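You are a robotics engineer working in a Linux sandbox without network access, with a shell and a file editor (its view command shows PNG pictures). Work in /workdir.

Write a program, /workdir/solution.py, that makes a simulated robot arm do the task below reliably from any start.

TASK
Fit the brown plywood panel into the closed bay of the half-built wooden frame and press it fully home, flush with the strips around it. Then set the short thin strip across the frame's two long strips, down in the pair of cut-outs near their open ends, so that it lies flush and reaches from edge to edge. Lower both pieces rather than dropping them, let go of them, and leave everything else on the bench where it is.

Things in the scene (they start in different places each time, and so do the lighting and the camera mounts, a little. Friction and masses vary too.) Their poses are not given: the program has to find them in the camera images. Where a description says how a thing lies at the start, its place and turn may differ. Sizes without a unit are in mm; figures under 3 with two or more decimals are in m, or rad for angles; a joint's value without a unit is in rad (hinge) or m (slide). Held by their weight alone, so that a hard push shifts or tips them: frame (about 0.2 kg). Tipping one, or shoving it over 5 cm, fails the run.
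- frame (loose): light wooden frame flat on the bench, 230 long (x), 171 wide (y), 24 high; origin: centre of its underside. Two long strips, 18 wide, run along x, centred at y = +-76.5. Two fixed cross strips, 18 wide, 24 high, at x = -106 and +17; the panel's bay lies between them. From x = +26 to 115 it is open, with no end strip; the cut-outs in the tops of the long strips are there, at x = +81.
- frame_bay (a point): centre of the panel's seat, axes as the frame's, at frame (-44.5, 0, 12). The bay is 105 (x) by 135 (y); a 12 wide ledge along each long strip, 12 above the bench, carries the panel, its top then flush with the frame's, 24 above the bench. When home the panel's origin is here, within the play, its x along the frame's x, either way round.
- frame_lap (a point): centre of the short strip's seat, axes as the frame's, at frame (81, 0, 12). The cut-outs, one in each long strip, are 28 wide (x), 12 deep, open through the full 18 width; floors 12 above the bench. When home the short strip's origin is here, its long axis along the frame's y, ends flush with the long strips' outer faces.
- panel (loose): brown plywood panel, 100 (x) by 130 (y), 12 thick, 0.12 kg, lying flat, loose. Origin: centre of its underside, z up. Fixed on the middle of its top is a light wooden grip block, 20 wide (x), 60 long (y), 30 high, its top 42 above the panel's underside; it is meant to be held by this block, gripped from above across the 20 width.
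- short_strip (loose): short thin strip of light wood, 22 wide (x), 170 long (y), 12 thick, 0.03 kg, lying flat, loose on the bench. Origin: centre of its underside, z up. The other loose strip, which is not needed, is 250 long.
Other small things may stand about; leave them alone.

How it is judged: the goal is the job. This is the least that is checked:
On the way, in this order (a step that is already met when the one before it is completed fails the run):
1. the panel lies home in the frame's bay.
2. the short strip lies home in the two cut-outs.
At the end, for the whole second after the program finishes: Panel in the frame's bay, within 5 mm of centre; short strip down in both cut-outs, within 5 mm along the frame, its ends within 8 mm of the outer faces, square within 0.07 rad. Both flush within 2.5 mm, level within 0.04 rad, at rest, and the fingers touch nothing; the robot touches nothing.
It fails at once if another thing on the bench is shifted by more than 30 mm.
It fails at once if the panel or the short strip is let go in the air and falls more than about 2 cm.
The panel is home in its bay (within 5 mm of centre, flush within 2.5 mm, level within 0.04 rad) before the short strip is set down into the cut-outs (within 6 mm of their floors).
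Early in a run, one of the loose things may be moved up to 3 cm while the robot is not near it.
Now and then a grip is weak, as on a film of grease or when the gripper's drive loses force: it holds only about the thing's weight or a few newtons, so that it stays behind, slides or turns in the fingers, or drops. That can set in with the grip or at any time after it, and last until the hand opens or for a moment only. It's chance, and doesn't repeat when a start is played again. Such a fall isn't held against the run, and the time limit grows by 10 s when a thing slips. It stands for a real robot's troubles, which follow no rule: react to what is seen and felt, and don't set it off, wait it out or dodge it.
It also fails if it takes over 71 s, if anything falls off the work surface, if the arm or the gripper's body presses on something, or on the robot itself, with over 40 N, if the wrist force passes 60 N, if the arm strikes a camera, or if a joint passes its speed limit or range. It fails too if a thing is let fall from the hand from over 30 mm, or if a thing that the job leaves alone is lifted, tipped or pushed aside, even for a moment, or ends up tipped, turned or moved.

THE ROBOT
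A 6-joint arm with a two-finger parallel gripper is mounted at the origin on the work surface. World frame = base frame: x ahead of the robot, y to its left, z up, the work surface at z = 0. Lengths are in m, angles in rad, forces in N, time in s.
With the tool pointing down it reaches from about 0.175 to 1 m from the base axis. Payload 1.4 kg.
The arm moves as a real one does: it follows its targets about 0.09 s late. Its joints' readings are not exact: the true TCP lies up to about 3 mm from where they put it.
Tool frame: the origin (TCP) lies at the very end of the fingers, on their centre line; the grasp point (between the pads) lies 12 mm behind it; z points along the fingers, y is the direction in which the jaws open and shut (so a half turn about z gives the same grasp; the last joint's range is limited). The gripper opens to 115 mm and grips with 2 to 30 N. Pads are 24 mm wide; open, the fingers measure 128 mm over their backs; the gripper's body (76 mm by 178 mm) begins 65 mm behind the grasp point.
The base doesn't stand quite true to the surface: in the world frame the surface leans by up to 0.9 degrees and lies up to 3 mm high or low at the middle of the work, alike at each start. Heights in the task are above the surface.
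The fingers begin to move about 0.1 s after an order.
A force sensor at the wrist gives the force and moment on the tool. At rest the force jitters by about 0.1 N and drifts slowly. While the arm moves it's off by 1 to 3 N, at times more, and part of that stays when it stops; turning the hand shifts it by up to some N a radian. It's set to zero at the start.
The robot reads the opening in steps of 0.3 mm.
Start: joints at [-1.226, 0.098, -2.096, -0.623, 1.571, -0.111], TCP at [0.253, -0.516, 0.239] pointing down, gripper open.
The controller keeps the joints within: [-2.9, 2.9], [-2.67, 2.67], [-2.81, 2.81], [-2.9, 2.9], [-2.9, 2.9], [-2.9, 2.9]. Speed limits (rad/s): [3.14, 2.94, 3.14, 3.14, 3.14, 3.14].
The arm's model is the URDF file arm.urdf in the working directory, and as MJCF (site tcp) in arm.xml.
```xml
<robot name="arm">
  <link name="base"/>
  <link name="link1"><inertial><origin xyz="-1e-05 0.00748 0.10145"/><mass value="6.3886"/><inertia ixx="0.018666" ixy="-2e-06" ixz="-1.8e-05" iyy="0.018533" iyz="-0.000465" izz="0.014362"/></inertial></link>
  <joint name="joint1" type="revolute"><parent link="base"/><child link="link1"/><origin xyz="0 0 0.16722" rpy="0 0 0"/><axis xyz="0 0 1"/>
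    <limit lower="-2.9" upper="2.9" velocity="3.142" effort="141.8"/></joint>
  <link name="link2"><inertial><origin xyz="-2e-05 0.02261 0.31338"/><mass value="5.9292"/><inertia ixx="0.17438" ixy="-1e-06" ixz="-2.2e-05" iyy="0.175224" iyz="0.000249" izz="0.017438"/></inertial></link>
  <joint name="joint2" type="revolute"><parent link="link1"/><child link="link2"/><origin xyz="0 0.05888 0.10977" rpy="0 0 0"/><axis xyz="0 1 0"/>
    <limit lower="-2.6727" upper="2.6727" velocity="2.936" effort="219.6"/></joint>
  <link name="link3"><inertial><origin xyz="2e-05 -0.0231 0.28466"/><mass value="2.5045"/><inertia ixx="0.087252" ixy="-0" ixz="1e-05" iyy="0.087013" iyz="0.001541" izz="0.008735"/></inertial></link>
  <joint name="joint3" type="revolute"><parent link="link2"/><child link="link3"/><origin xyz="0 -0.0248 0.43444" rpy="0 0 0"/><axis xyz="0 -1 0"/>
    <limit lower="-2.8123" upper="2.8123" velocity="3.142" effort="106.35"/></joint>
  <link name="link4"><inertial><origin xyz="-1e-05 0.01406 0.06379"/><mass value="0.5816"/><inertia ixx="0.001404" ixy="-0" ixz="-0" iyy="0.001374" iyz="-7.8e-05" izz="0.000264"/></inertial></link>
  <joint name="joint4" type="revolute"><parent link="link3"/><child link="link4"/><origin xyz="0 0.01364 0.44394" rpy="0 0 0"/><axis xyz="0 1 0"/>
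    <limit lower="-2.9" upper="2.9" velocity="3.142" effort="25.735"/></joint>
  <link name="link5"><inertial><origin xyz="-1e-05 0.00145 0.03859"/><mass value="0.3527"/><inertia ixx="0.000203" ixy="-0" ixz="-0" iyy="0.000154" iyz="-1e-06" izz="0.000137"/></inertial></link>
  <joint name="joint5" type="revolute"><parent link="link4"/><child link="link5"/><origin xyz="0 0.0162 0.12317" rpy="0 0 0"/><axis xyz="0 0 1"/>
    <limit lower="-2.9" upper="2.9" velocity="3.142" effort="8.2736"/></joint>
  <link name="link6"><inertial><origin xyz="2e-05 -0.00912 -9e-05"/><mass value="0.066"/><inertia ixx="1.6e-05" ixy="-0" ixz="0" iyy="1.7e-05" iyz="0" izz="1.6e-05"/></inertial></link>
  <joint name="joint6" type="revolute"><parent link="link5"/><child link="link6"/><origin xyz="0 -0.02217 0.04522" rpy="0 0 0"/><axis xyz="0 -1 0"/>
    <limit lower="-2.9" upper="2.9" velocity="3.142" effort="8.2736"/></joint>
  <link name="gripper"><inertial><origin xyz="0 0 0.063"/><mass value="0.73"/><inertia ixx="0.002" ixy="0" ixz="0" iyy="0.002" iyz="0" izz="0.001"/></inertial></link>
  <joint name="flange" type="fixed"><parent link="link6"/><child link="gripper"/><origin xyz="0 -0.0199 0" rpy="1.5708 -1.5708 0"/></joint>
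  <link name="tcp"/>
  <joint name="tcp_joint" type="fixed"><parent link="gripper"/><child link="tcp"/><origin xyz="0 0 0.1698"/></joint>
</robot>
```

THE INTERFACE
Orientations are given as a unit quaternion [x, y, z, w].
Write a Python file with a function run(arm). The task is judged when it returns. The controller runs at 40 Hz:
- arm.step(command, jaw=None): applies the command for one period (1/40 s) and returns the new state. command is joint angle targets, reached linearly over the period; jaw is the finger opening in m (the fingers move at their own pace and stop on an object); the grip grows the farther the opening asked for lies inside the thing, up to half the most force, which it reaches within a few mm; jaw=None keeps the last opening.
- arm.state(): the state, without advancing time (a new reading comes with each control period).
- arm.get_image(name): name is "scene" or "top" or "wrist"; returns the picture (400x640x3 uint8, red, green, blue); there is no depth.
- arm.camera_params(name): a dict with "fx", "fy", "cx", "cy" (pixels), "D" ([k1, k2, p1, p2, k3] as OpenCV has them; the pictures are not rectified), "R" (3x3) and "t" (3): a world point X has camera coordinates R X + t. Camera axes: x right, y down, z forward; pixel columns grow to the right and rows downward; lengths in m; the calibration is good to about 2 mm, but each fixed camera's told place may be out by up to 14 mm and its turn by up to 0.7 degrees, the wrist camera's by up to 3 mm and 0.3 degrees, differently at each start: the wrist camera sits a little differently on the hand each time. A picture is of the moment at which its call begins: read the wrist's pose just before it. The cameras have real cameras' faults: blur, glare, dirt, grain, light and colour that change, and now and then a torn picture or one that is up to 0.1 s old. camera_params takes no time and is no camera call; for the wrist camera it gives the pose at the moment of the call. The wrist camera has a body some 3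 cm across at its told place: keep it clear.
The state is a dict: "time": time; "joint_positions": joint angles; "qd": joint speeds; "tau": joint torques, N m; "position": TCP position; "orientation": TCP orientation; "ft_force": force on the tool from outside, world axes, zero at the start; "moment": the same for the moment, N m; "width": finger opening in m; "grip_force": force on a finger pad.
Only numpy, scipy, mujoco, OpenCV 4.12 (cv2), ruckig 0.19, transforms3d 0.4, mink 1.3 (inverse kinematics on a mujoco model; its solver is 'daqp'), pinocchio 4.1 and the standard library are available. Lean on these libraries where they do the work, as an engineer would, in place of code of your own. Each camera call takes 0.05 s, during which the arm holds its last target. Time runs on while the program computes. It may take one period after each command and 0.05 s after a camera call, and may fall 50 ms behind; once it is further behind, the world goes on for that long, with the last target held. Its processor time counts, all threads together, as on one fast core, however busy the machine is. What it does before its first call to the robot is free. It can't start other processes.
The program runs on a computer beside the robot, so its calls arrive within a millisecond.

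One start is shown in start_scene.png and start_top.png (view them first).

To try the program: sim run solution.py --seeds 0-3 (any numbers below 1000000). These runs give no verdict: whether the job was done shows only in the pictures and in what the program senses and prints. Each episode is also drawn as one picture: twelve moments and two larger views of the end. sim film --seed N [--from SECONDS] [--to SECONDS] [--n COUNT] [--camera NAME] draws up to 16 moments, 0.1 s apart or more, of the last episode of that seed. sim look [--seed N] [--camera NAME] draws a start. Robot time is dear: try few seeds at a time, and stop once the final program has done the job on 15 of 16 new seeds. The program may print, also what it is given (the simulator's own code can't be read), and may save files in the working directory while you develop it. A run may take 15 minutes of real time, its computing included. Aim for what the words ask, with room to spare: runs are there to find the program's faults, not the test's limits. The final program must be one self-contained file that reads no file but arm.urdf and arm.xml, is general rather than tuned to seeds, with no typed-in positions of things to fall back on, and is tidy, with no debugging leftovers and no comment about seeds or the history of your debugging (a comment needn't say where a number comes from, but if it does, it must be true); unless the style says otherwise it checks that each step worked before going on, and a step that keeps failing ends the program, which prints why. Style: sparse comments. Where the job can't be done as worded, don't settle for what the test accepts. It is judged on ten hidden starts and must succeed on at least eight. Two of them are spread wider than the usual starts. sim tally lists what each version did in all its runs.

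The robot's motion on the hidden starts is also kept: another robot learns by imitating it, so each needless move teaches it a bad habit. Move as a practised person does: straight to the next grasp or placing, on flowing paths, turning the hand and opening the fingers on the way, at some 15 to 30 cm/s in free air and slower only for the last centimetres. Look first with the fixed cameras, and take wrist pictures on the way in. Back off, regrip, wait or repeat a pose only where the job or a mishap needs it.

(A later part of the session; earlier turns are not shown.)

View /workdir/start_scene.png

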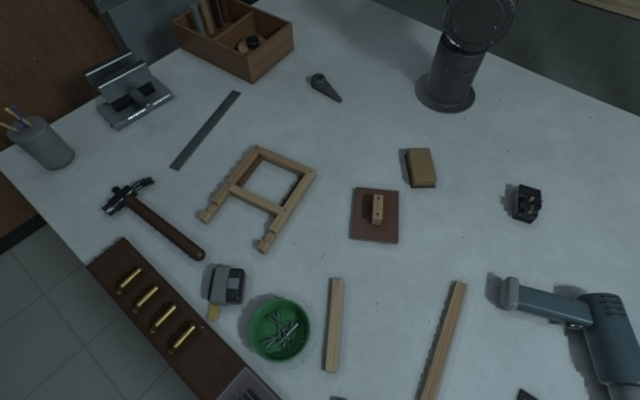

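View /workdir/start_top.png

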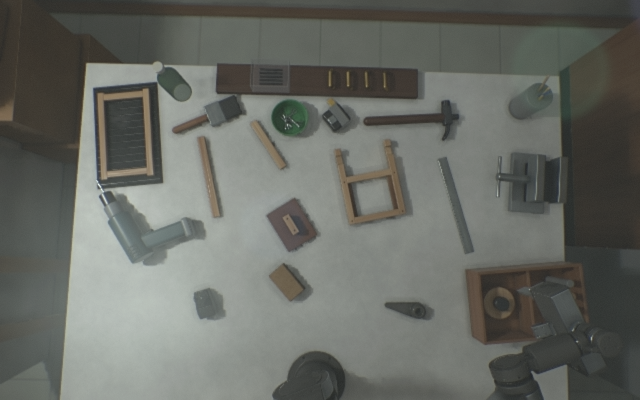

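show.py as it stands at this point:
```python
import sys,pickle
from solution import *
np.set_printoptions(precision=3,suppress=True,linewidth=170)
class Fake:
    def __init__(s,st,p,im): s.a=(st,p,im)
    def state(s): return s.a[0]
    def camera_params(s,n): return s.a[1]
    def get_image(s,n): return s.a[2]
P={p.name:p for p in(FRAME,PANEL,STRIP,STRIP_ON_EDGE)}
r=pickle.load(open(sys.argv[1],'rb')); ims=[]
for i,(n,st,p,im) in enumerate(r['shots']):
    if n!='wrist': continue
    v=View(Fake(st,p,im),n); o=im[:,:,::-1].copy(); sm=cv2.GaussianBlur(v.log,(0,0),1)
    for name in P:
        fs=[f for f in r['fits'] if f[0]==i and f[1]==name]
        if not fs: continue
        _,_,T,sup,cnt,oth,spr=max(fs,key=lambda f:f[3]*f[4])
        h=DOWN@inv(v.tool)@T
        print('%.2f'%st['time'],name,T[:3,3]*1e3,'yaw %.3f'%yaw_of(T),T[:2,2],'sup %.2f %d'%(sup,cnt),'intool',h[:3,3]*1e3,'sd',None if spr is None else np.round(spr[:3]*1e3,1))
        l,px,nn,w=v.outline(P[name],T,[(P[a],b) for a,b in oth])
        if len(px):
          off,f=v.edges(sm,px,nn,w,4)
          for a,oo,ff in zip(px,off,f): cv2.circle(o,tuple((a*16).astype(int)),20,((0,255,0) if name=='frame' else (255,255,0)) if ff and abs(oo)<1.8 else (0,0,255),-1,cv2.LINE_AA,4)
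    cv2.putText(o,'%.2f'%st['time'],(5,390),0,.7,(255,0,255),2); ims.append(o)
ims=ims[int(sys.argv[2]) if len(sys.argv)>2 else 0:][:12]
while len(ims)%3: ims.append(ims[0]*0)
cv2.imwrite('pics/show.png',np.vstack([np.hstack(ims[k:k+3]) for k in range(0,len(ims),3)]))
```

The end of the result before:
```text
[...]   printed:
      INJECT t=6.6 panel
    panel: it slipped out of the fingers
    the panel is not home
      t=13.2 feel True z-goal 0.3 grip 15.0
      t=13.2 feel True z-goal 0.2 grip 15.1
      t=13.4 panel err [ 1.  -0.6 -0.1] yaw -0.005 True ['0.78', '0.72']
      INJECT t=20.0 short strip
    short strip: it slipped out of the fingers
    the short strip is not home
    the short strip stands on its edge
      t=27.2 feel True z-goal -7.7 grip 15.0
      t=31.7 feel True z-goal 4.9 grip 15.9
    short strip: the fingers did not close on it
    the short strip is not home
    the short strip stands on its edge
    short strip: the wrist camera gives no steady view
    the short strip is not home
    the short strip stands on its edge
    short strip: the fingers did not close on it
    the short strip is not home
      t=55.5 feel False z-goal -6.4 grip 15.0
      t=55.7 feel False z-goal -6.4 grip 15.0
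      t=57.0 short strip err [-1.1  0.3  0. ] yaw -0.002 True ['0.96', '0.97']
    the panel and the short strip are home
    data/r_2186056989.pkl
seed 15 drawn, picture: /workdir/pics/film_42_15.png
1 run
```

```bash
cd /workdir; for a in "2103563925 6 a" "2092080938 7 b" "2186056989 11 c"; do set -- $a; python show.py data/r_$1.pkl $2 | grep -v -e panel -e frame | cut -c1-150| tail -28; cp pics/show.png pics/s$3.png; echo; done; sim film --seed 16 --from 29 --to 35 --n 12 --camera scene
```

View /workdir/pics/sa.png

View /workdir/pics/sb.png

View /workdir/pics/sc.png

```text
15.53 short strip [ 627.804 -193.598   55.311] yaw 3.106 [0.011 0.087] sup 0.43 21 intool [ -3.525  -0.313 -26.037] sd [0.6 1.2 6.7]
16.68 short strip [ 641.212 -194.955    5.442] yaw -0.070 [ 0.006 -0.003] sup 0.82 56 intool [   5.928   -3.857 -115.787] sd [ 1.2  5.6 10. ]
16.73 short strip [ 632.026 -197.716   10.71 ] yaw -0.062 [ 0.006 -0.002] sup 0.47 37 intool [   2.408    4.858 -110.29 ] sd [0.3 0.7 0.5]
17.93 short strip [ 642.072 -193.849    1.254] yaw -0.082 [-0.002 -0.009] sup 0.99 74 intool [ -26.005   -9.77  -143.769] sd [ 0.9  1.1 10.5]
17.93 short strip on edge [ 646.433 -194.596    9.069] yaw 3.049 [-0.329  0.001] sup 0.88 72 intool [ -26.486  -14.168 -135.953] sd [2.2 1.1 5.4]
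19.15 short strip [ 641.128 -196.521   -1.221] yaw -0.083 [-0.012 -0.006] sup 0.89 64 intool [ -2.225   0.009 -76.038] sd [0.6 0.8 9.1]
21.98 short strip [ 634.686 -198.646   66.754] yaw -0.081 [-0.005 -0.001] sup 0.96 26 intool [ 0.069  0.633 -5.343] sd [0.5 2.  3. ]
22.57 short strip [ 632.356 -198.084   37.743] yaw -0.080 [ 0.005 -0.002] sup 1.00 29 intool [ 0.069  0.684 -5.106] sd [0.4 2.  3. ]
25.38 short strip [ 630.599 -198.298   13.547] yaw -0.080 [-0.011 -0.017] sup 0.49 36 intool [  -0.057    4.337 -107.101] sd [1.  0.9 6.3]
25.43 short strip [ 630.546 -198.36    13.077] yaw -0.079 [-0.01  -0.014] sup 0.48 36 intool [  -0.212    4.117 -107.238] sd [0.9 0.9 6.2]
26.60 short strip [ 623.932 -197.813  -26.191] yaw -0.090 [-0.143  0.003] sup 0.94 76 intool [ -29.622    6.108 -171.115] sd [ 1.3  1.3 12.7]
26.60 short strip on edge [ 625.197 -200.001   -0.44 ] yaw 3.061 [-0.007  0.005] sup 0.94 67 intool [ -31.704    4.688 -145.363] sd [ 0.8  9.  12.8]
27.78 short strip on edge [ 625.662 -198.983    2.644] yaw 3.059 [ 0.001 -0.014] sup 0.97 69 intool [  1.226  -1.739 -79.623] sd [ 0.6  9.  11.5]
34.71 short strip [ 600.62  -195.775   13.308] yaw 3.050 [ 0.001 -0.008] sup 0.98 49 intool [ -30.435  -17.231 -134.118] sd [ 1.2 20.  11.3]
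34.71 short strip on edge [ 596.049 -190.481   12.489] yaw 3.044 [ 0.164 -0.051] sup 0.95 61 intool [ -25.523  -12.25  -134.921] sd [0.7 1.3 5.6]
35.74 short strip on edge [ 599.676 -203.094   24.184] yaw 3.050 [-0.141  0.001] sup 0.92 57 intool [-12.014  -5.739 -74.01 ] sd [ 2.  20.  13.3]
36.39 short strip on edge [ 605.188 -203.882   48.679] yaw 3.039 [-0.309 -0.008] sup 0.79 52 intool [  0.38   -4.247 -60.85 ] sd [ 3.9 20.  11.2]
37.42 short strip on edge [ 590.589 -206.614   68.753] yaw 3.048 [ 0.169 -0.017] sup 0.78 42 intool [ -6.144  28.149 -55.884] sd [ 3.2 20.  12.1]
37.47 short strip on edge [ 590.648 -206.62    68.658] yaw 3.046 [ 0.169 -0.013] sup 0.78 42 intool [ -6.015  28.714 -56.088] sd [ 3.3 20.  12.1]
38.24 short strip on edge [ 595.811 -201.585   10.82 ] yaw 3.047 [ 0.149 -0.002] sup 0.90 57 intool [  -2.775   48.195 -127.22 ] sd [ 3.2 20.  13.5]
39.32 short strip on edge [ 600.166 -186.771   17.433] yaw 3.051 [-0.156 -0.001] sup 1.00 65 intool [ 15.179  -2.673 -81.591] sd [ 1.9  9.2 11.9]
39.99 short strip on edge [ 606.339 -190.554   17.926] yaw 3.016 [-0.455 -0.015] sup 0.96 74 intool [ -3.659  -6.233 -83.976] sd [1.9 0.6 3.1]
45.55 short strip [ 600.776 -191.489   12.517] yaw 3.055 [ 0.063 -0.02 ] sup 0.94 65 intool [ -30.459    1.655 -132.194] sd [ 1.3  0.9 11.5]
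45.55 short strip on edge [ 596.042 -190.904   20.69 ] yaw 3.045 [ 0.356 -0.015] sup 0.91 70 intool [ -30.62    -3.117 -124.025] sd [2.1 1.3 4.9]
46.38 short strip [ 600.789 -190.065   27.349] yaw 3.055 [ 0.024 -0.028] sup 0.92 71 intool [ -0.623   0.864 -71.178] sd [0.4 0.4 3.9]
49.25 short strip [ 624.827 -190.319   74.246] yaw 3.062 [-0.006 -0.001] sup 1.00 28 intool [-0.022 -0.138 -3.568] sd [0.4 2.  3. ]
49.85 short strip [ 632.324 -192.503   38.967] yaw 3.054 [ 0.001 -0.021] sup 1.00 29 intool [-0.022 -0.032 -3.091] sd [0.4 2.  3. ]
52.00 short strip [ 634.06  -190.061   10.942] yaw -0.082 [ 0.009 -0.002] sup 0.96 72 intool [  -3.177    0.485 -109.622] sd [0.2 0.7 0.5]

12.20 short strip [400.777 242.003   5.046] yaw 0.961 [ 0.001 -0.   ] sup 0.91 91 intool [  -1.022   -0.297 -116.832] sd [0.2 0.6 1.5]
12.82 short strip [401.79  241.516   4.087] yaw 0.953 [ 0.002 -0.001] sup 0.95 93 intool [  1.583   1.398 -76.115] sd [0.1 0.5 1.2]
16.75 short strip [663.71  -94.591  36.168] yaw -0.003 [-0.005 -0.103] sup 0.91 51 intool [ -0.171   7.648 -45.344] sd [0.7 5.  5.9]
18.07 short strip [668.834 -91.856  12.11 ] yaw -0.048 [0.057 0.026] sup 0.90 69 intool [ -16.022   16.256 -134.551] sd [ 1.4  7.8 10.6]
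18.07 short strip on edge [681.118 -78.482 -15.32 ] yaw -0.053 [0.04  0.058] sup 0.87 77 intool [ -28.901   29.024 -161.998] sd [0.7 2.3 7.5]
19.23 short strip [ 666.92  -126.117   19.424] yaw 3.099 [ 0.031 -0.005] sup 0.79 54 intool [  2.831   0.463 -64.25 ] sd [ 0.7 20.   9.5]
22.38 short strip [667.405 -92.897  18.623] yaw 3.095 [0.042 0.02 ] sup 0.92 58 intool [ -63.21    -0.774 -126.61 ] sd [ 1.  20.  11.7]
22.38 short strip on edge [ 739.105 -169.559   29.467] yaw 2.992 [ 0.215 -0.02 ] sup 0.84 61 intool [  10.288   74.169 -115.784] sd [ 6.  20.  10.9]
23.70 short strip [667.428 -97.387  19.661] yaw 3.097 [0.058 0.006] sup 0.88 64 intool [  4.883   0.327 -70.098] sd [1.  7.2 8.7]
26.90 short strip [666.95  -98.293  12.053] yaw -0.045 [ 0.007 -0.001] sup 0.90 65 intool [   0.878   -0.664 -108.57 ] sd [0.1 1.4 0.5]
26.95 short strip [666.979 -98.146  12.045] yaw -0.045 [ 0.007 -0.001] sup 0.89 64 intool [   0.77    -0.421 -108.244] sd [0.2 1.4 0.5]
28.15 short strip [666.614 -93.543  13.697] yaw -0.045 [0.066 0.011] sup 0.88 66 intool [ -35.064   -0.493 -131.097] sd [ 1.1  8.4 10.6]
28.15 short strip on edge [678.004 -66.075   7.644] yaw -0.045 [0.073 0.026] sup 0.78 62 intool [ -63.022    9.636 -137.152] sd [ 0.8  3.8 14.2]
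29.33 short strip [666.437 -95.928  17.677] yaw -0.045 [ 0.088 -0.002] sup 0.88 66 intool [  3.142   1.109 -68.273] sd [1.2 7.  8.4]
32.73 short strip [666.684 -97.95   12.136] yaw -0.045 [ 0.008 -0.001] sup 0.86 62 intool [   1.916    0.048 -108.484] sd [0.2 1.4 0.5]
32.86 short strip [ 665.759 -102.8     21.008] yaw -0.044 [ 0.05  -0.001] sup 0.90 65 intool [  6.859  -0.356 -98.985] sd [0.9 6.1 9.5]
34.14 short strip [666.509 -91.181  11.151] yaw -0.046 [0.073 0.015] sup 0.88 68 intool [ -37.278   -0.409 -133.617] sd [ 1.2  8.4 10.6]
34.14 short strip on edge [ 660.277 -116.351   38.081] yaw 3.101 [ 0.212 -0.026] sup 0.70 59 intool [ -11.854   -5.498 -106.685] sd [ 2.9  8.8 11.9]
35.54 short strip [666.336 -95.43   13.243] yaw -0.046 [ 0.094 -0.005] sup 0.85 63 intool [  4.983   1.166 -69.682] sd [1.2 6.8 8.4]
38.27 short strip [664.404 -99.51   71.278] yaw -0.045 [-0.002  0.032] sup 1.00 27 intool [-0.205 -0.597  4.682] sd [0.4 2.  2.9]
38.87 short strip [ 660.638 -103.638   37.749] yaw -0.050 [0.008 0.017] sup 1.00 30 intool [-0.205 -0.494  4.415] sd [0.4 2.  2.9]
40.92 short strip [ 664.351 -101.532   11.672] yaw -0.046 [0.009 0.002] sup 0.87 62 intool [  -1.709    1.384 -108.9  ] sd [0.2 1.  0.5]

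16.00 short strip [578.447 213.262  -0.863] yaw -0.041 [0.001 0.001] sup 0.96 96 intool [  -6.578    5.825 -122.802] sd [0.2 0.5 1.5]
16.65 short strip [577.997 212.635  -1.231] yaw -0.044 [0.001 0.001] sup 0.99 99 intool [  0.292   0.349 -78.738] sd [0.1 0.4 1.1]
21.57 short strip [ 572.384 -120.912  -32.148] yaw 0.235 [-0.116 -0.065] sup 0.77 68 intool [ -65.713   -8.011 -177.607] sd [1.8 2.  8.6]
21.57 short strip on edge [ 570.403 -125.783    0.514] yaw 0.244 [-0.004  0.002] sup 0.96 80 intool [ -61.286  -10.851 -144.945] sd [ 0.6  2.7 13.6]
22.69 short strip on edge [ 571.709 -127.936    2.553] yaw 0.240 [-0.013 -0.002] sup 0.96 82 intool [-11.656   2.008 -79.414] sd [ 0.6  0.5 12.5]
29.49 short strip [ 524.45  -201.299   -0.755] yaw 0.213 [-0.004 -0.001] sup 1.00 31 intool [ -30.509  -13.756 -147.891] sd [ 1.4 20.  15. ]
29.49 short strip on edge [ 529.009 -200.316   -0.66 ] yaw 0.213 [-0.004 -0.001] sup 0.97 30 intool [ -30.509   -9.092 -147.804] sd [ 2.3 20.  15. ]
30.34 short strip [ 525.128 -201.153   -0.346] yaw 0.208 [ 0. -0.] sup 1.00 32 intool [  1.011   1.786 -99.224] sd [ 2. 20. 15.]
33.39 short strip [ 524.671 -201.249   -0.416] yaw 0.211 [-0.  0.] sup 1.00 31 intool [ -29.714   -0.589 -145.849] sd [ 1.8 20.  15. ]
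33.39 short strip on edge [ 553.171 -196.698   30.074] yaw 0.189 [0.248 0.081] sup 0.85 60 intool [ -28.244   28.252 -115.375] sd [ 4.5  9.9 10.7]
34.60 short strip on edge [ 569.966 -221.011   55.723] yaw 0.209 [-0.213 -0.03 ] sup 0.91 48 intool [ 25.903  22.555 -53.665] sd [ 3.1  7.6 10.3]
35.80 short strip on edge [ 548.456 -200.439   69.226] yaw 0.191 [0.11  0.078] sup 0.98 43 intool [-25.414 -28.025 -64.98 ] sd [ 3.1  1.5 12. ]
36.60 short strip on edge [ 552.956 -193.194   71.689] yaw 0.200 [-0.422 -0.058] sup 0.88 56 intool [ -6.126 -16.91  -63.485] sd [ 2.   0.8 13. ]
36.65 short strip on edge [ 553.772 -226.658   63.522] yaw 0.190 [0.133 0.06 ] sup 0.92 48 intool [ 26.461 -24.827 -70.664] sd [ 3.3  8.2 11. ]
37.38 short strip on edge [ 550.201 -184.589   28.906] yaw 0.166 [0.214 0.144] sup 0.97 60 intool [ -17.087  -29.795 -113.581] sd [ 5.  20.  11.8]
38.55 short strip on edge [ 553.039 -181.603   51.834] yaw 0.175 [0.382 0.162] sup 0.87 48 intool [ -7.606  14.27  -58.152] sd [ 3.6 20.  11.7]
39.42 short strip on edge [ 558.753 -178.964   67.933] yaw 0.182 [0.501 0.163] sup 0.87 46 intool [ -6.432  27.816 -60.141] sd [ 3.8 20.  11.7]
39.48 short strip on edge [ 558.738 -178.978   67.812] yaw 0.182 [0.5   0.162] sup 0.85 46 intool [ -5.967  28.16  -59.123] sd [ 3.7 20.  11.6]
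45.76 short strip [ 556.103 -182.972    7.279] yaw 0.205 [0.026 0.032] sup 0.93 63 intool [ -37.396    6.649 -137.75 ] sd [ 1.1  8.6 10.6]
45.76 short strip on edge [ 553.561 -195.92    -1.279] yaw 0.205 [-0.005 -0.036] sup 0.95 71 intool [ -25.244    1.498 -146.304] sd [ 0.7  0.7 14.5]
46.62 short strip on edge [ 553.973 -196.878   -0.457] yaw 0.203 [-0.023 -0.002] sup 0.83 64 intool [   2.164    1.145 -100.133] sd [ 0.5  1.7 12.8]
49.44 short strip [ 555.909 -195.882    9.68 ] yaw 0.203 [0.047 0.008] sup 0.90 65 intool [ -30.817    2.041 -135.863] sd [ 1.1  1.1 11.6]
49.44 short strip on edge [ 555.854 -221.757   48.079] yaw 0.198 [0.259 0.065] sup 0.67 51 intool [ -5.455  -3.199 -97.48 ] sd [ 3.5  9.  11.4]
50.62 short strip [ 555.867 -196.328   14.634] yaw 0.201 [0.064 0.027] sup 0.89 65 intool [  1.562   0.777 -84.408] sd [1.1 0.6 9.3]
53.52 short strip [ 582.564 -186.029   79.668] yaw 0.204 [-0.007  0.01 ] sup 0.97 37 intool [ -0.056   3.107 -11.72 ] sd [0.4 2.  3.1]
54.17 short strip [ 586.162 -188.001   38.377] yaw 0.212 [ 0.005 -0.001] sup 0.97 33 intool [ -0.056   3.042 -11.941] sd [0.4 2.  3.1]
56.92 short strip [ 585.726 -187.673   10.678] yaw 0.205 [0.018 0.018] sup 0.97 70 intool [  -1.983    1.057 -110.115] sd [0.8 6.8 9.9]

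picture: /workdir/pics/part_2_16.png
```

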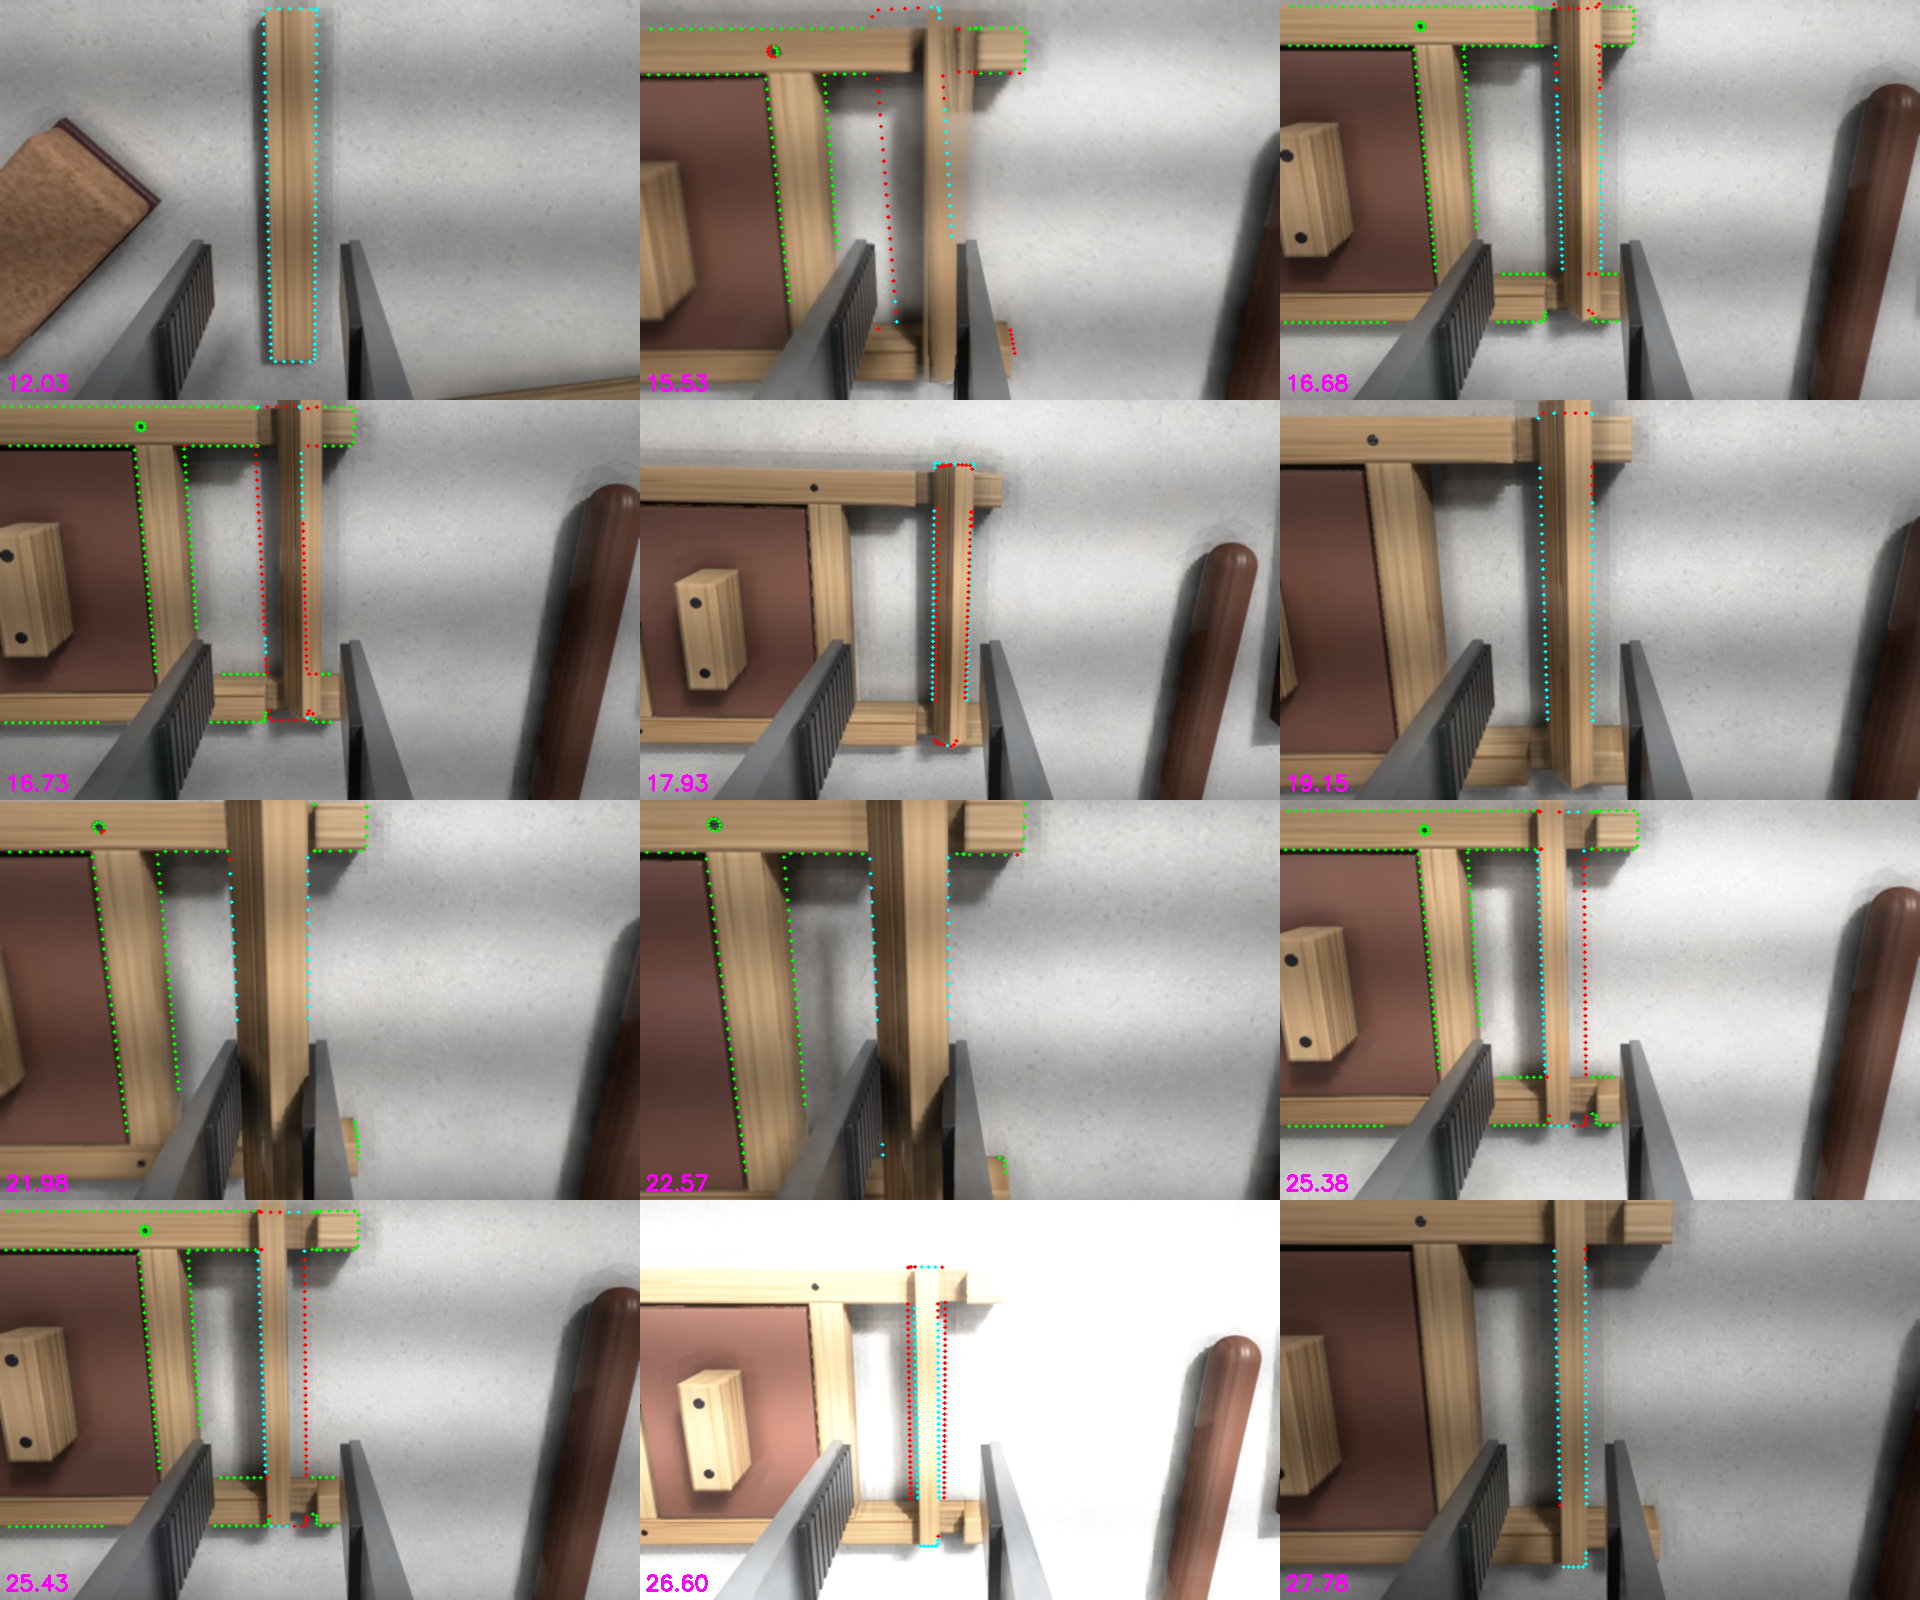

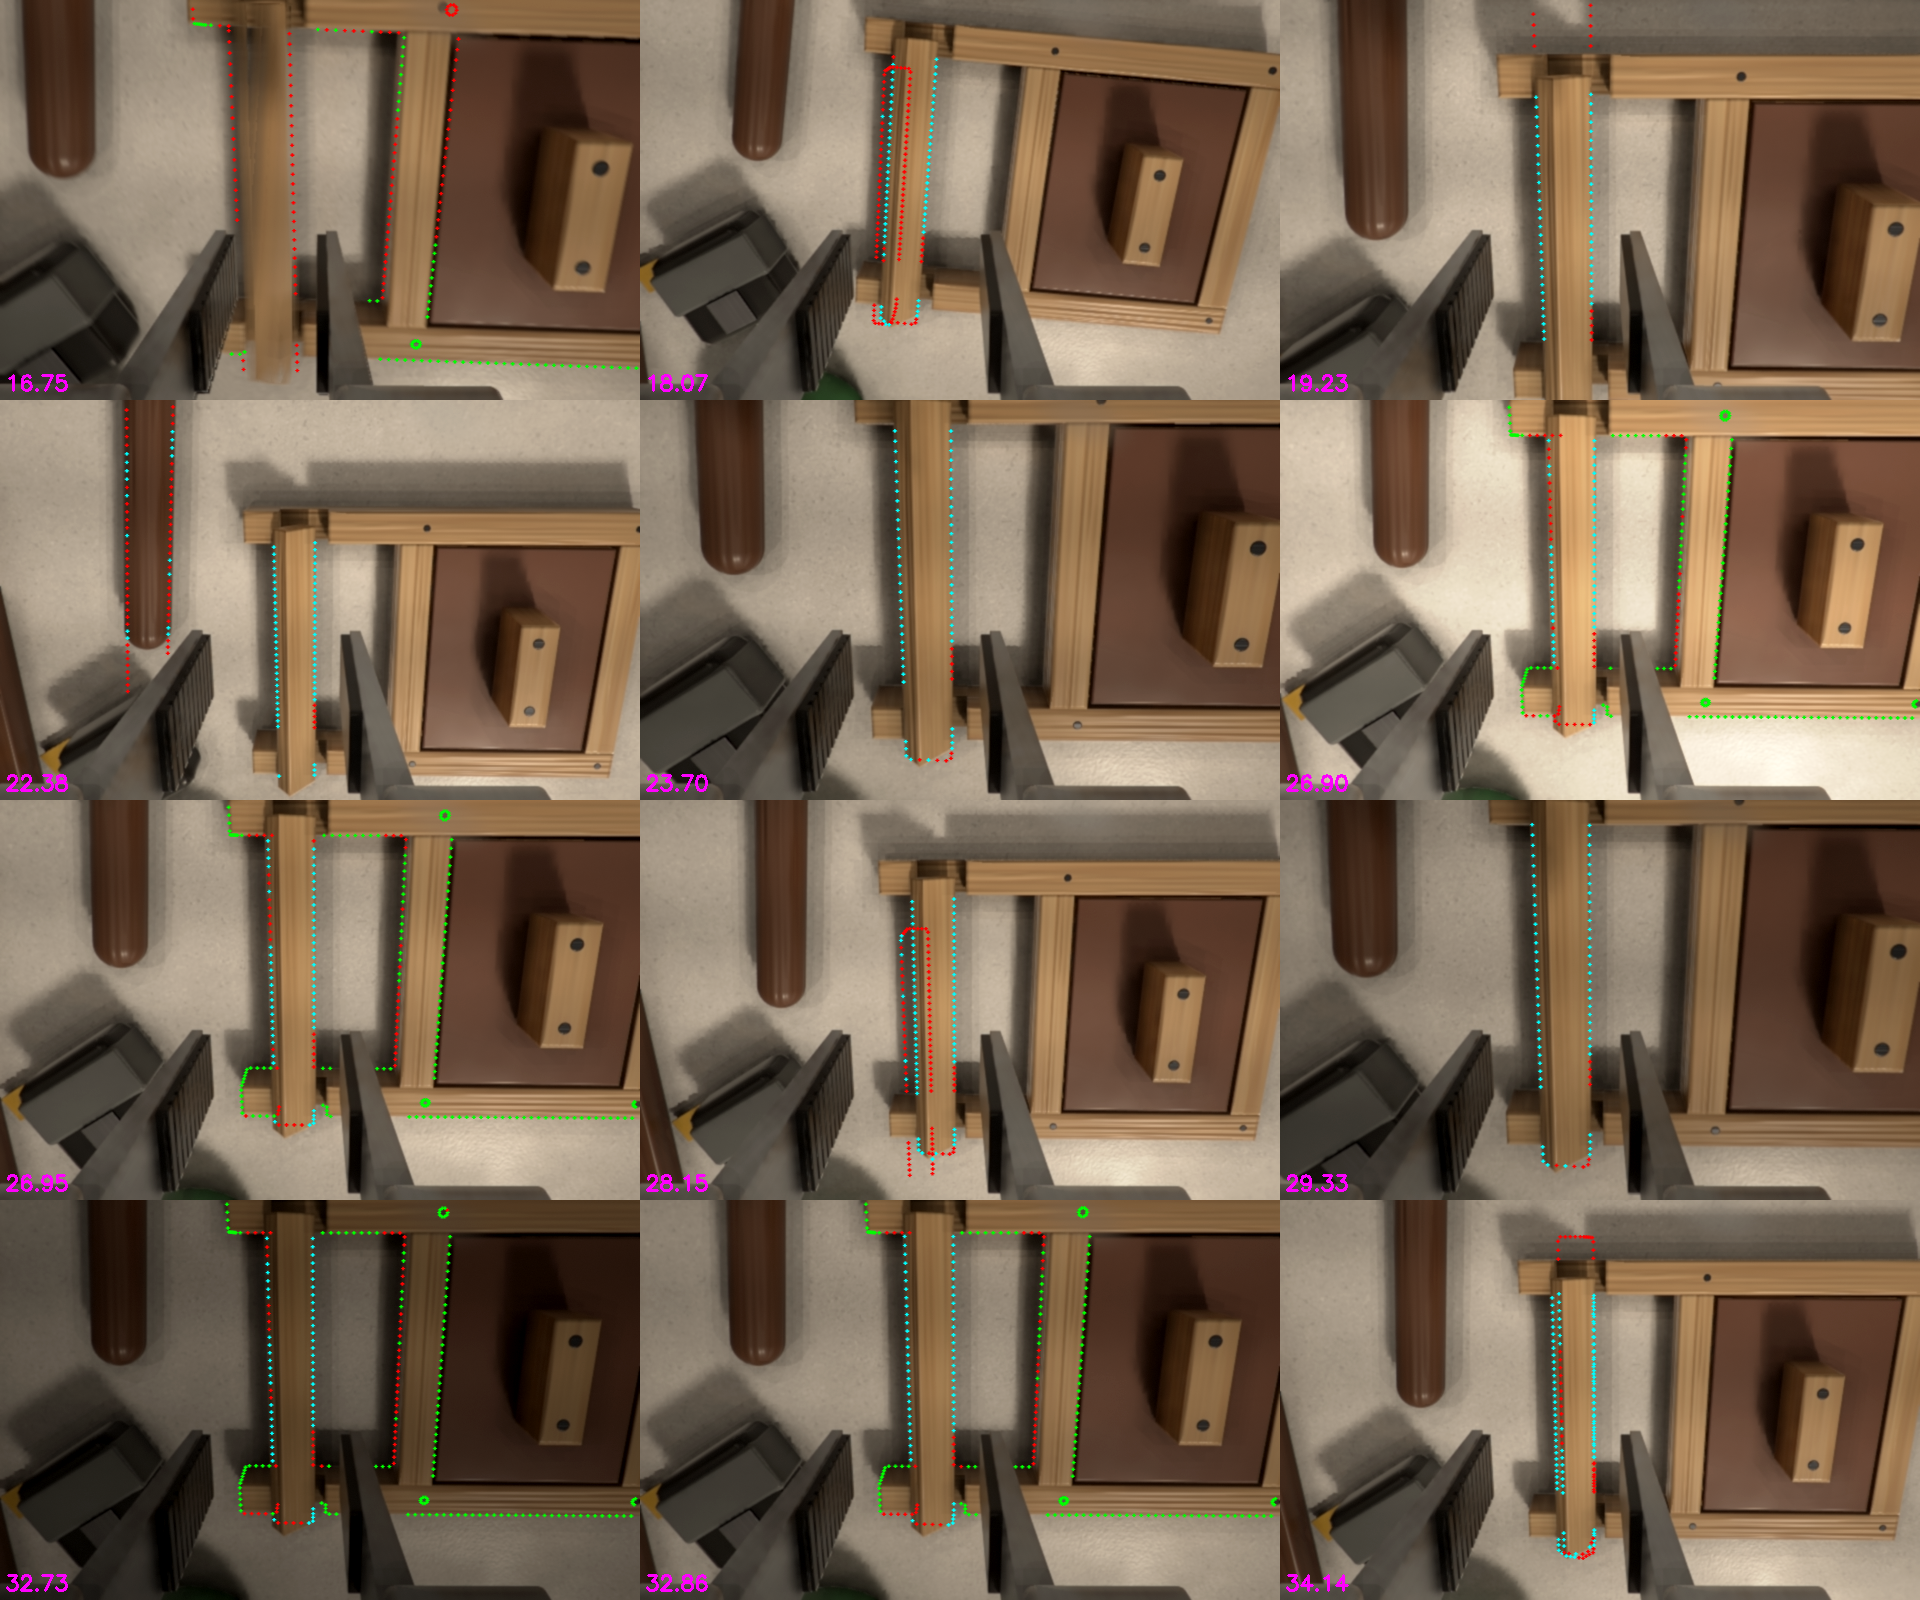

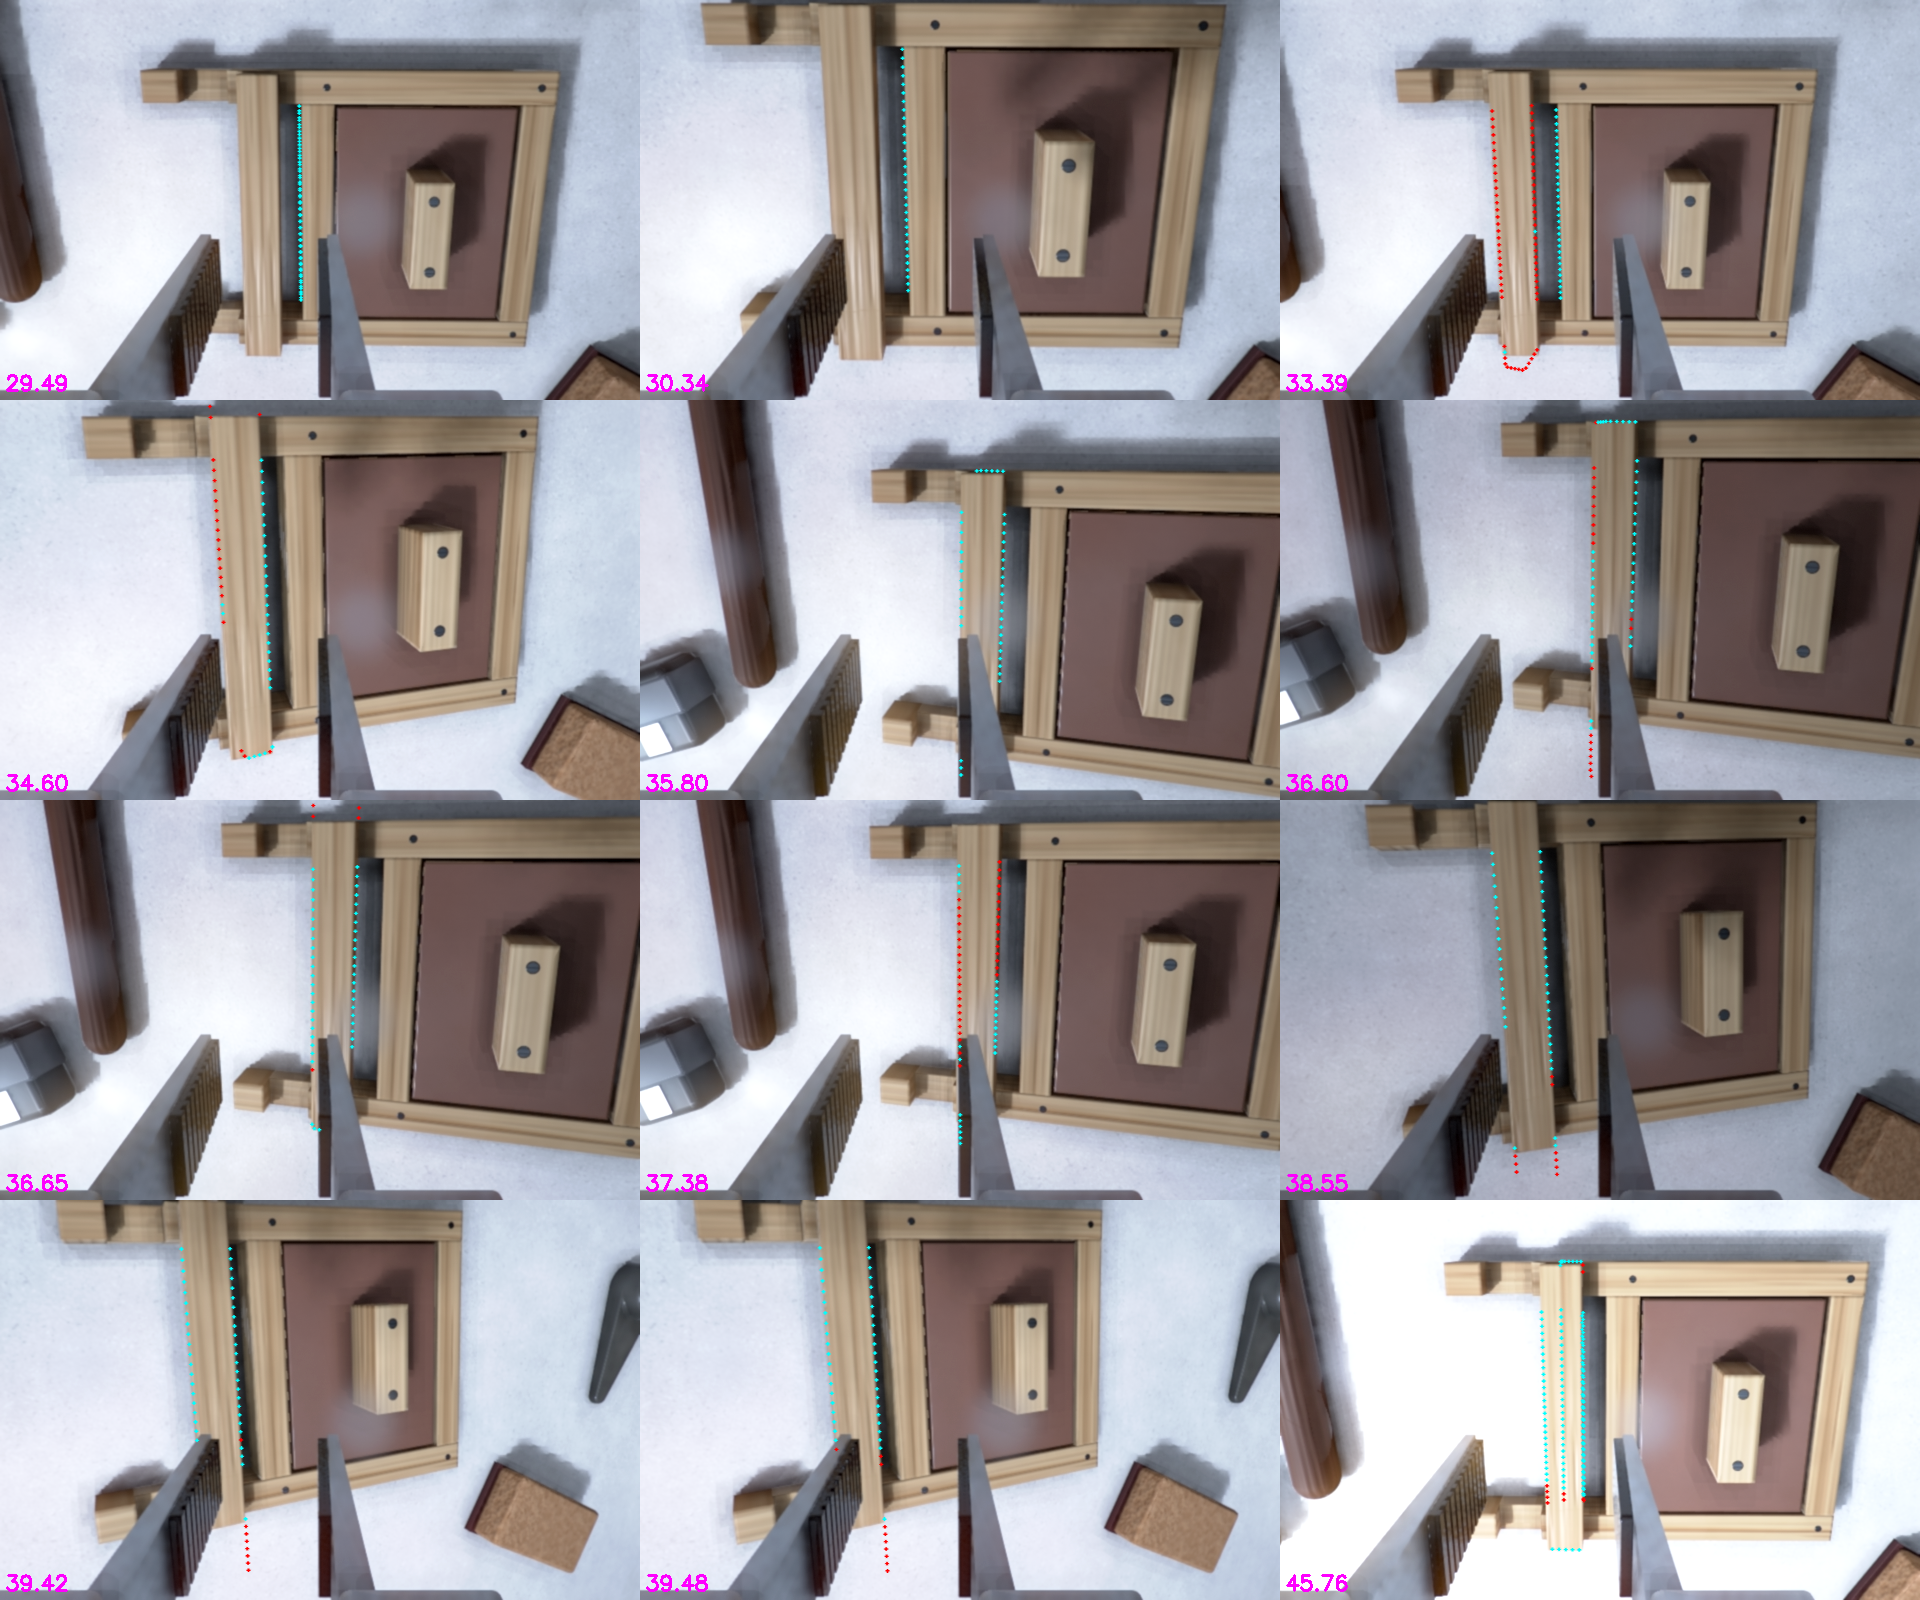

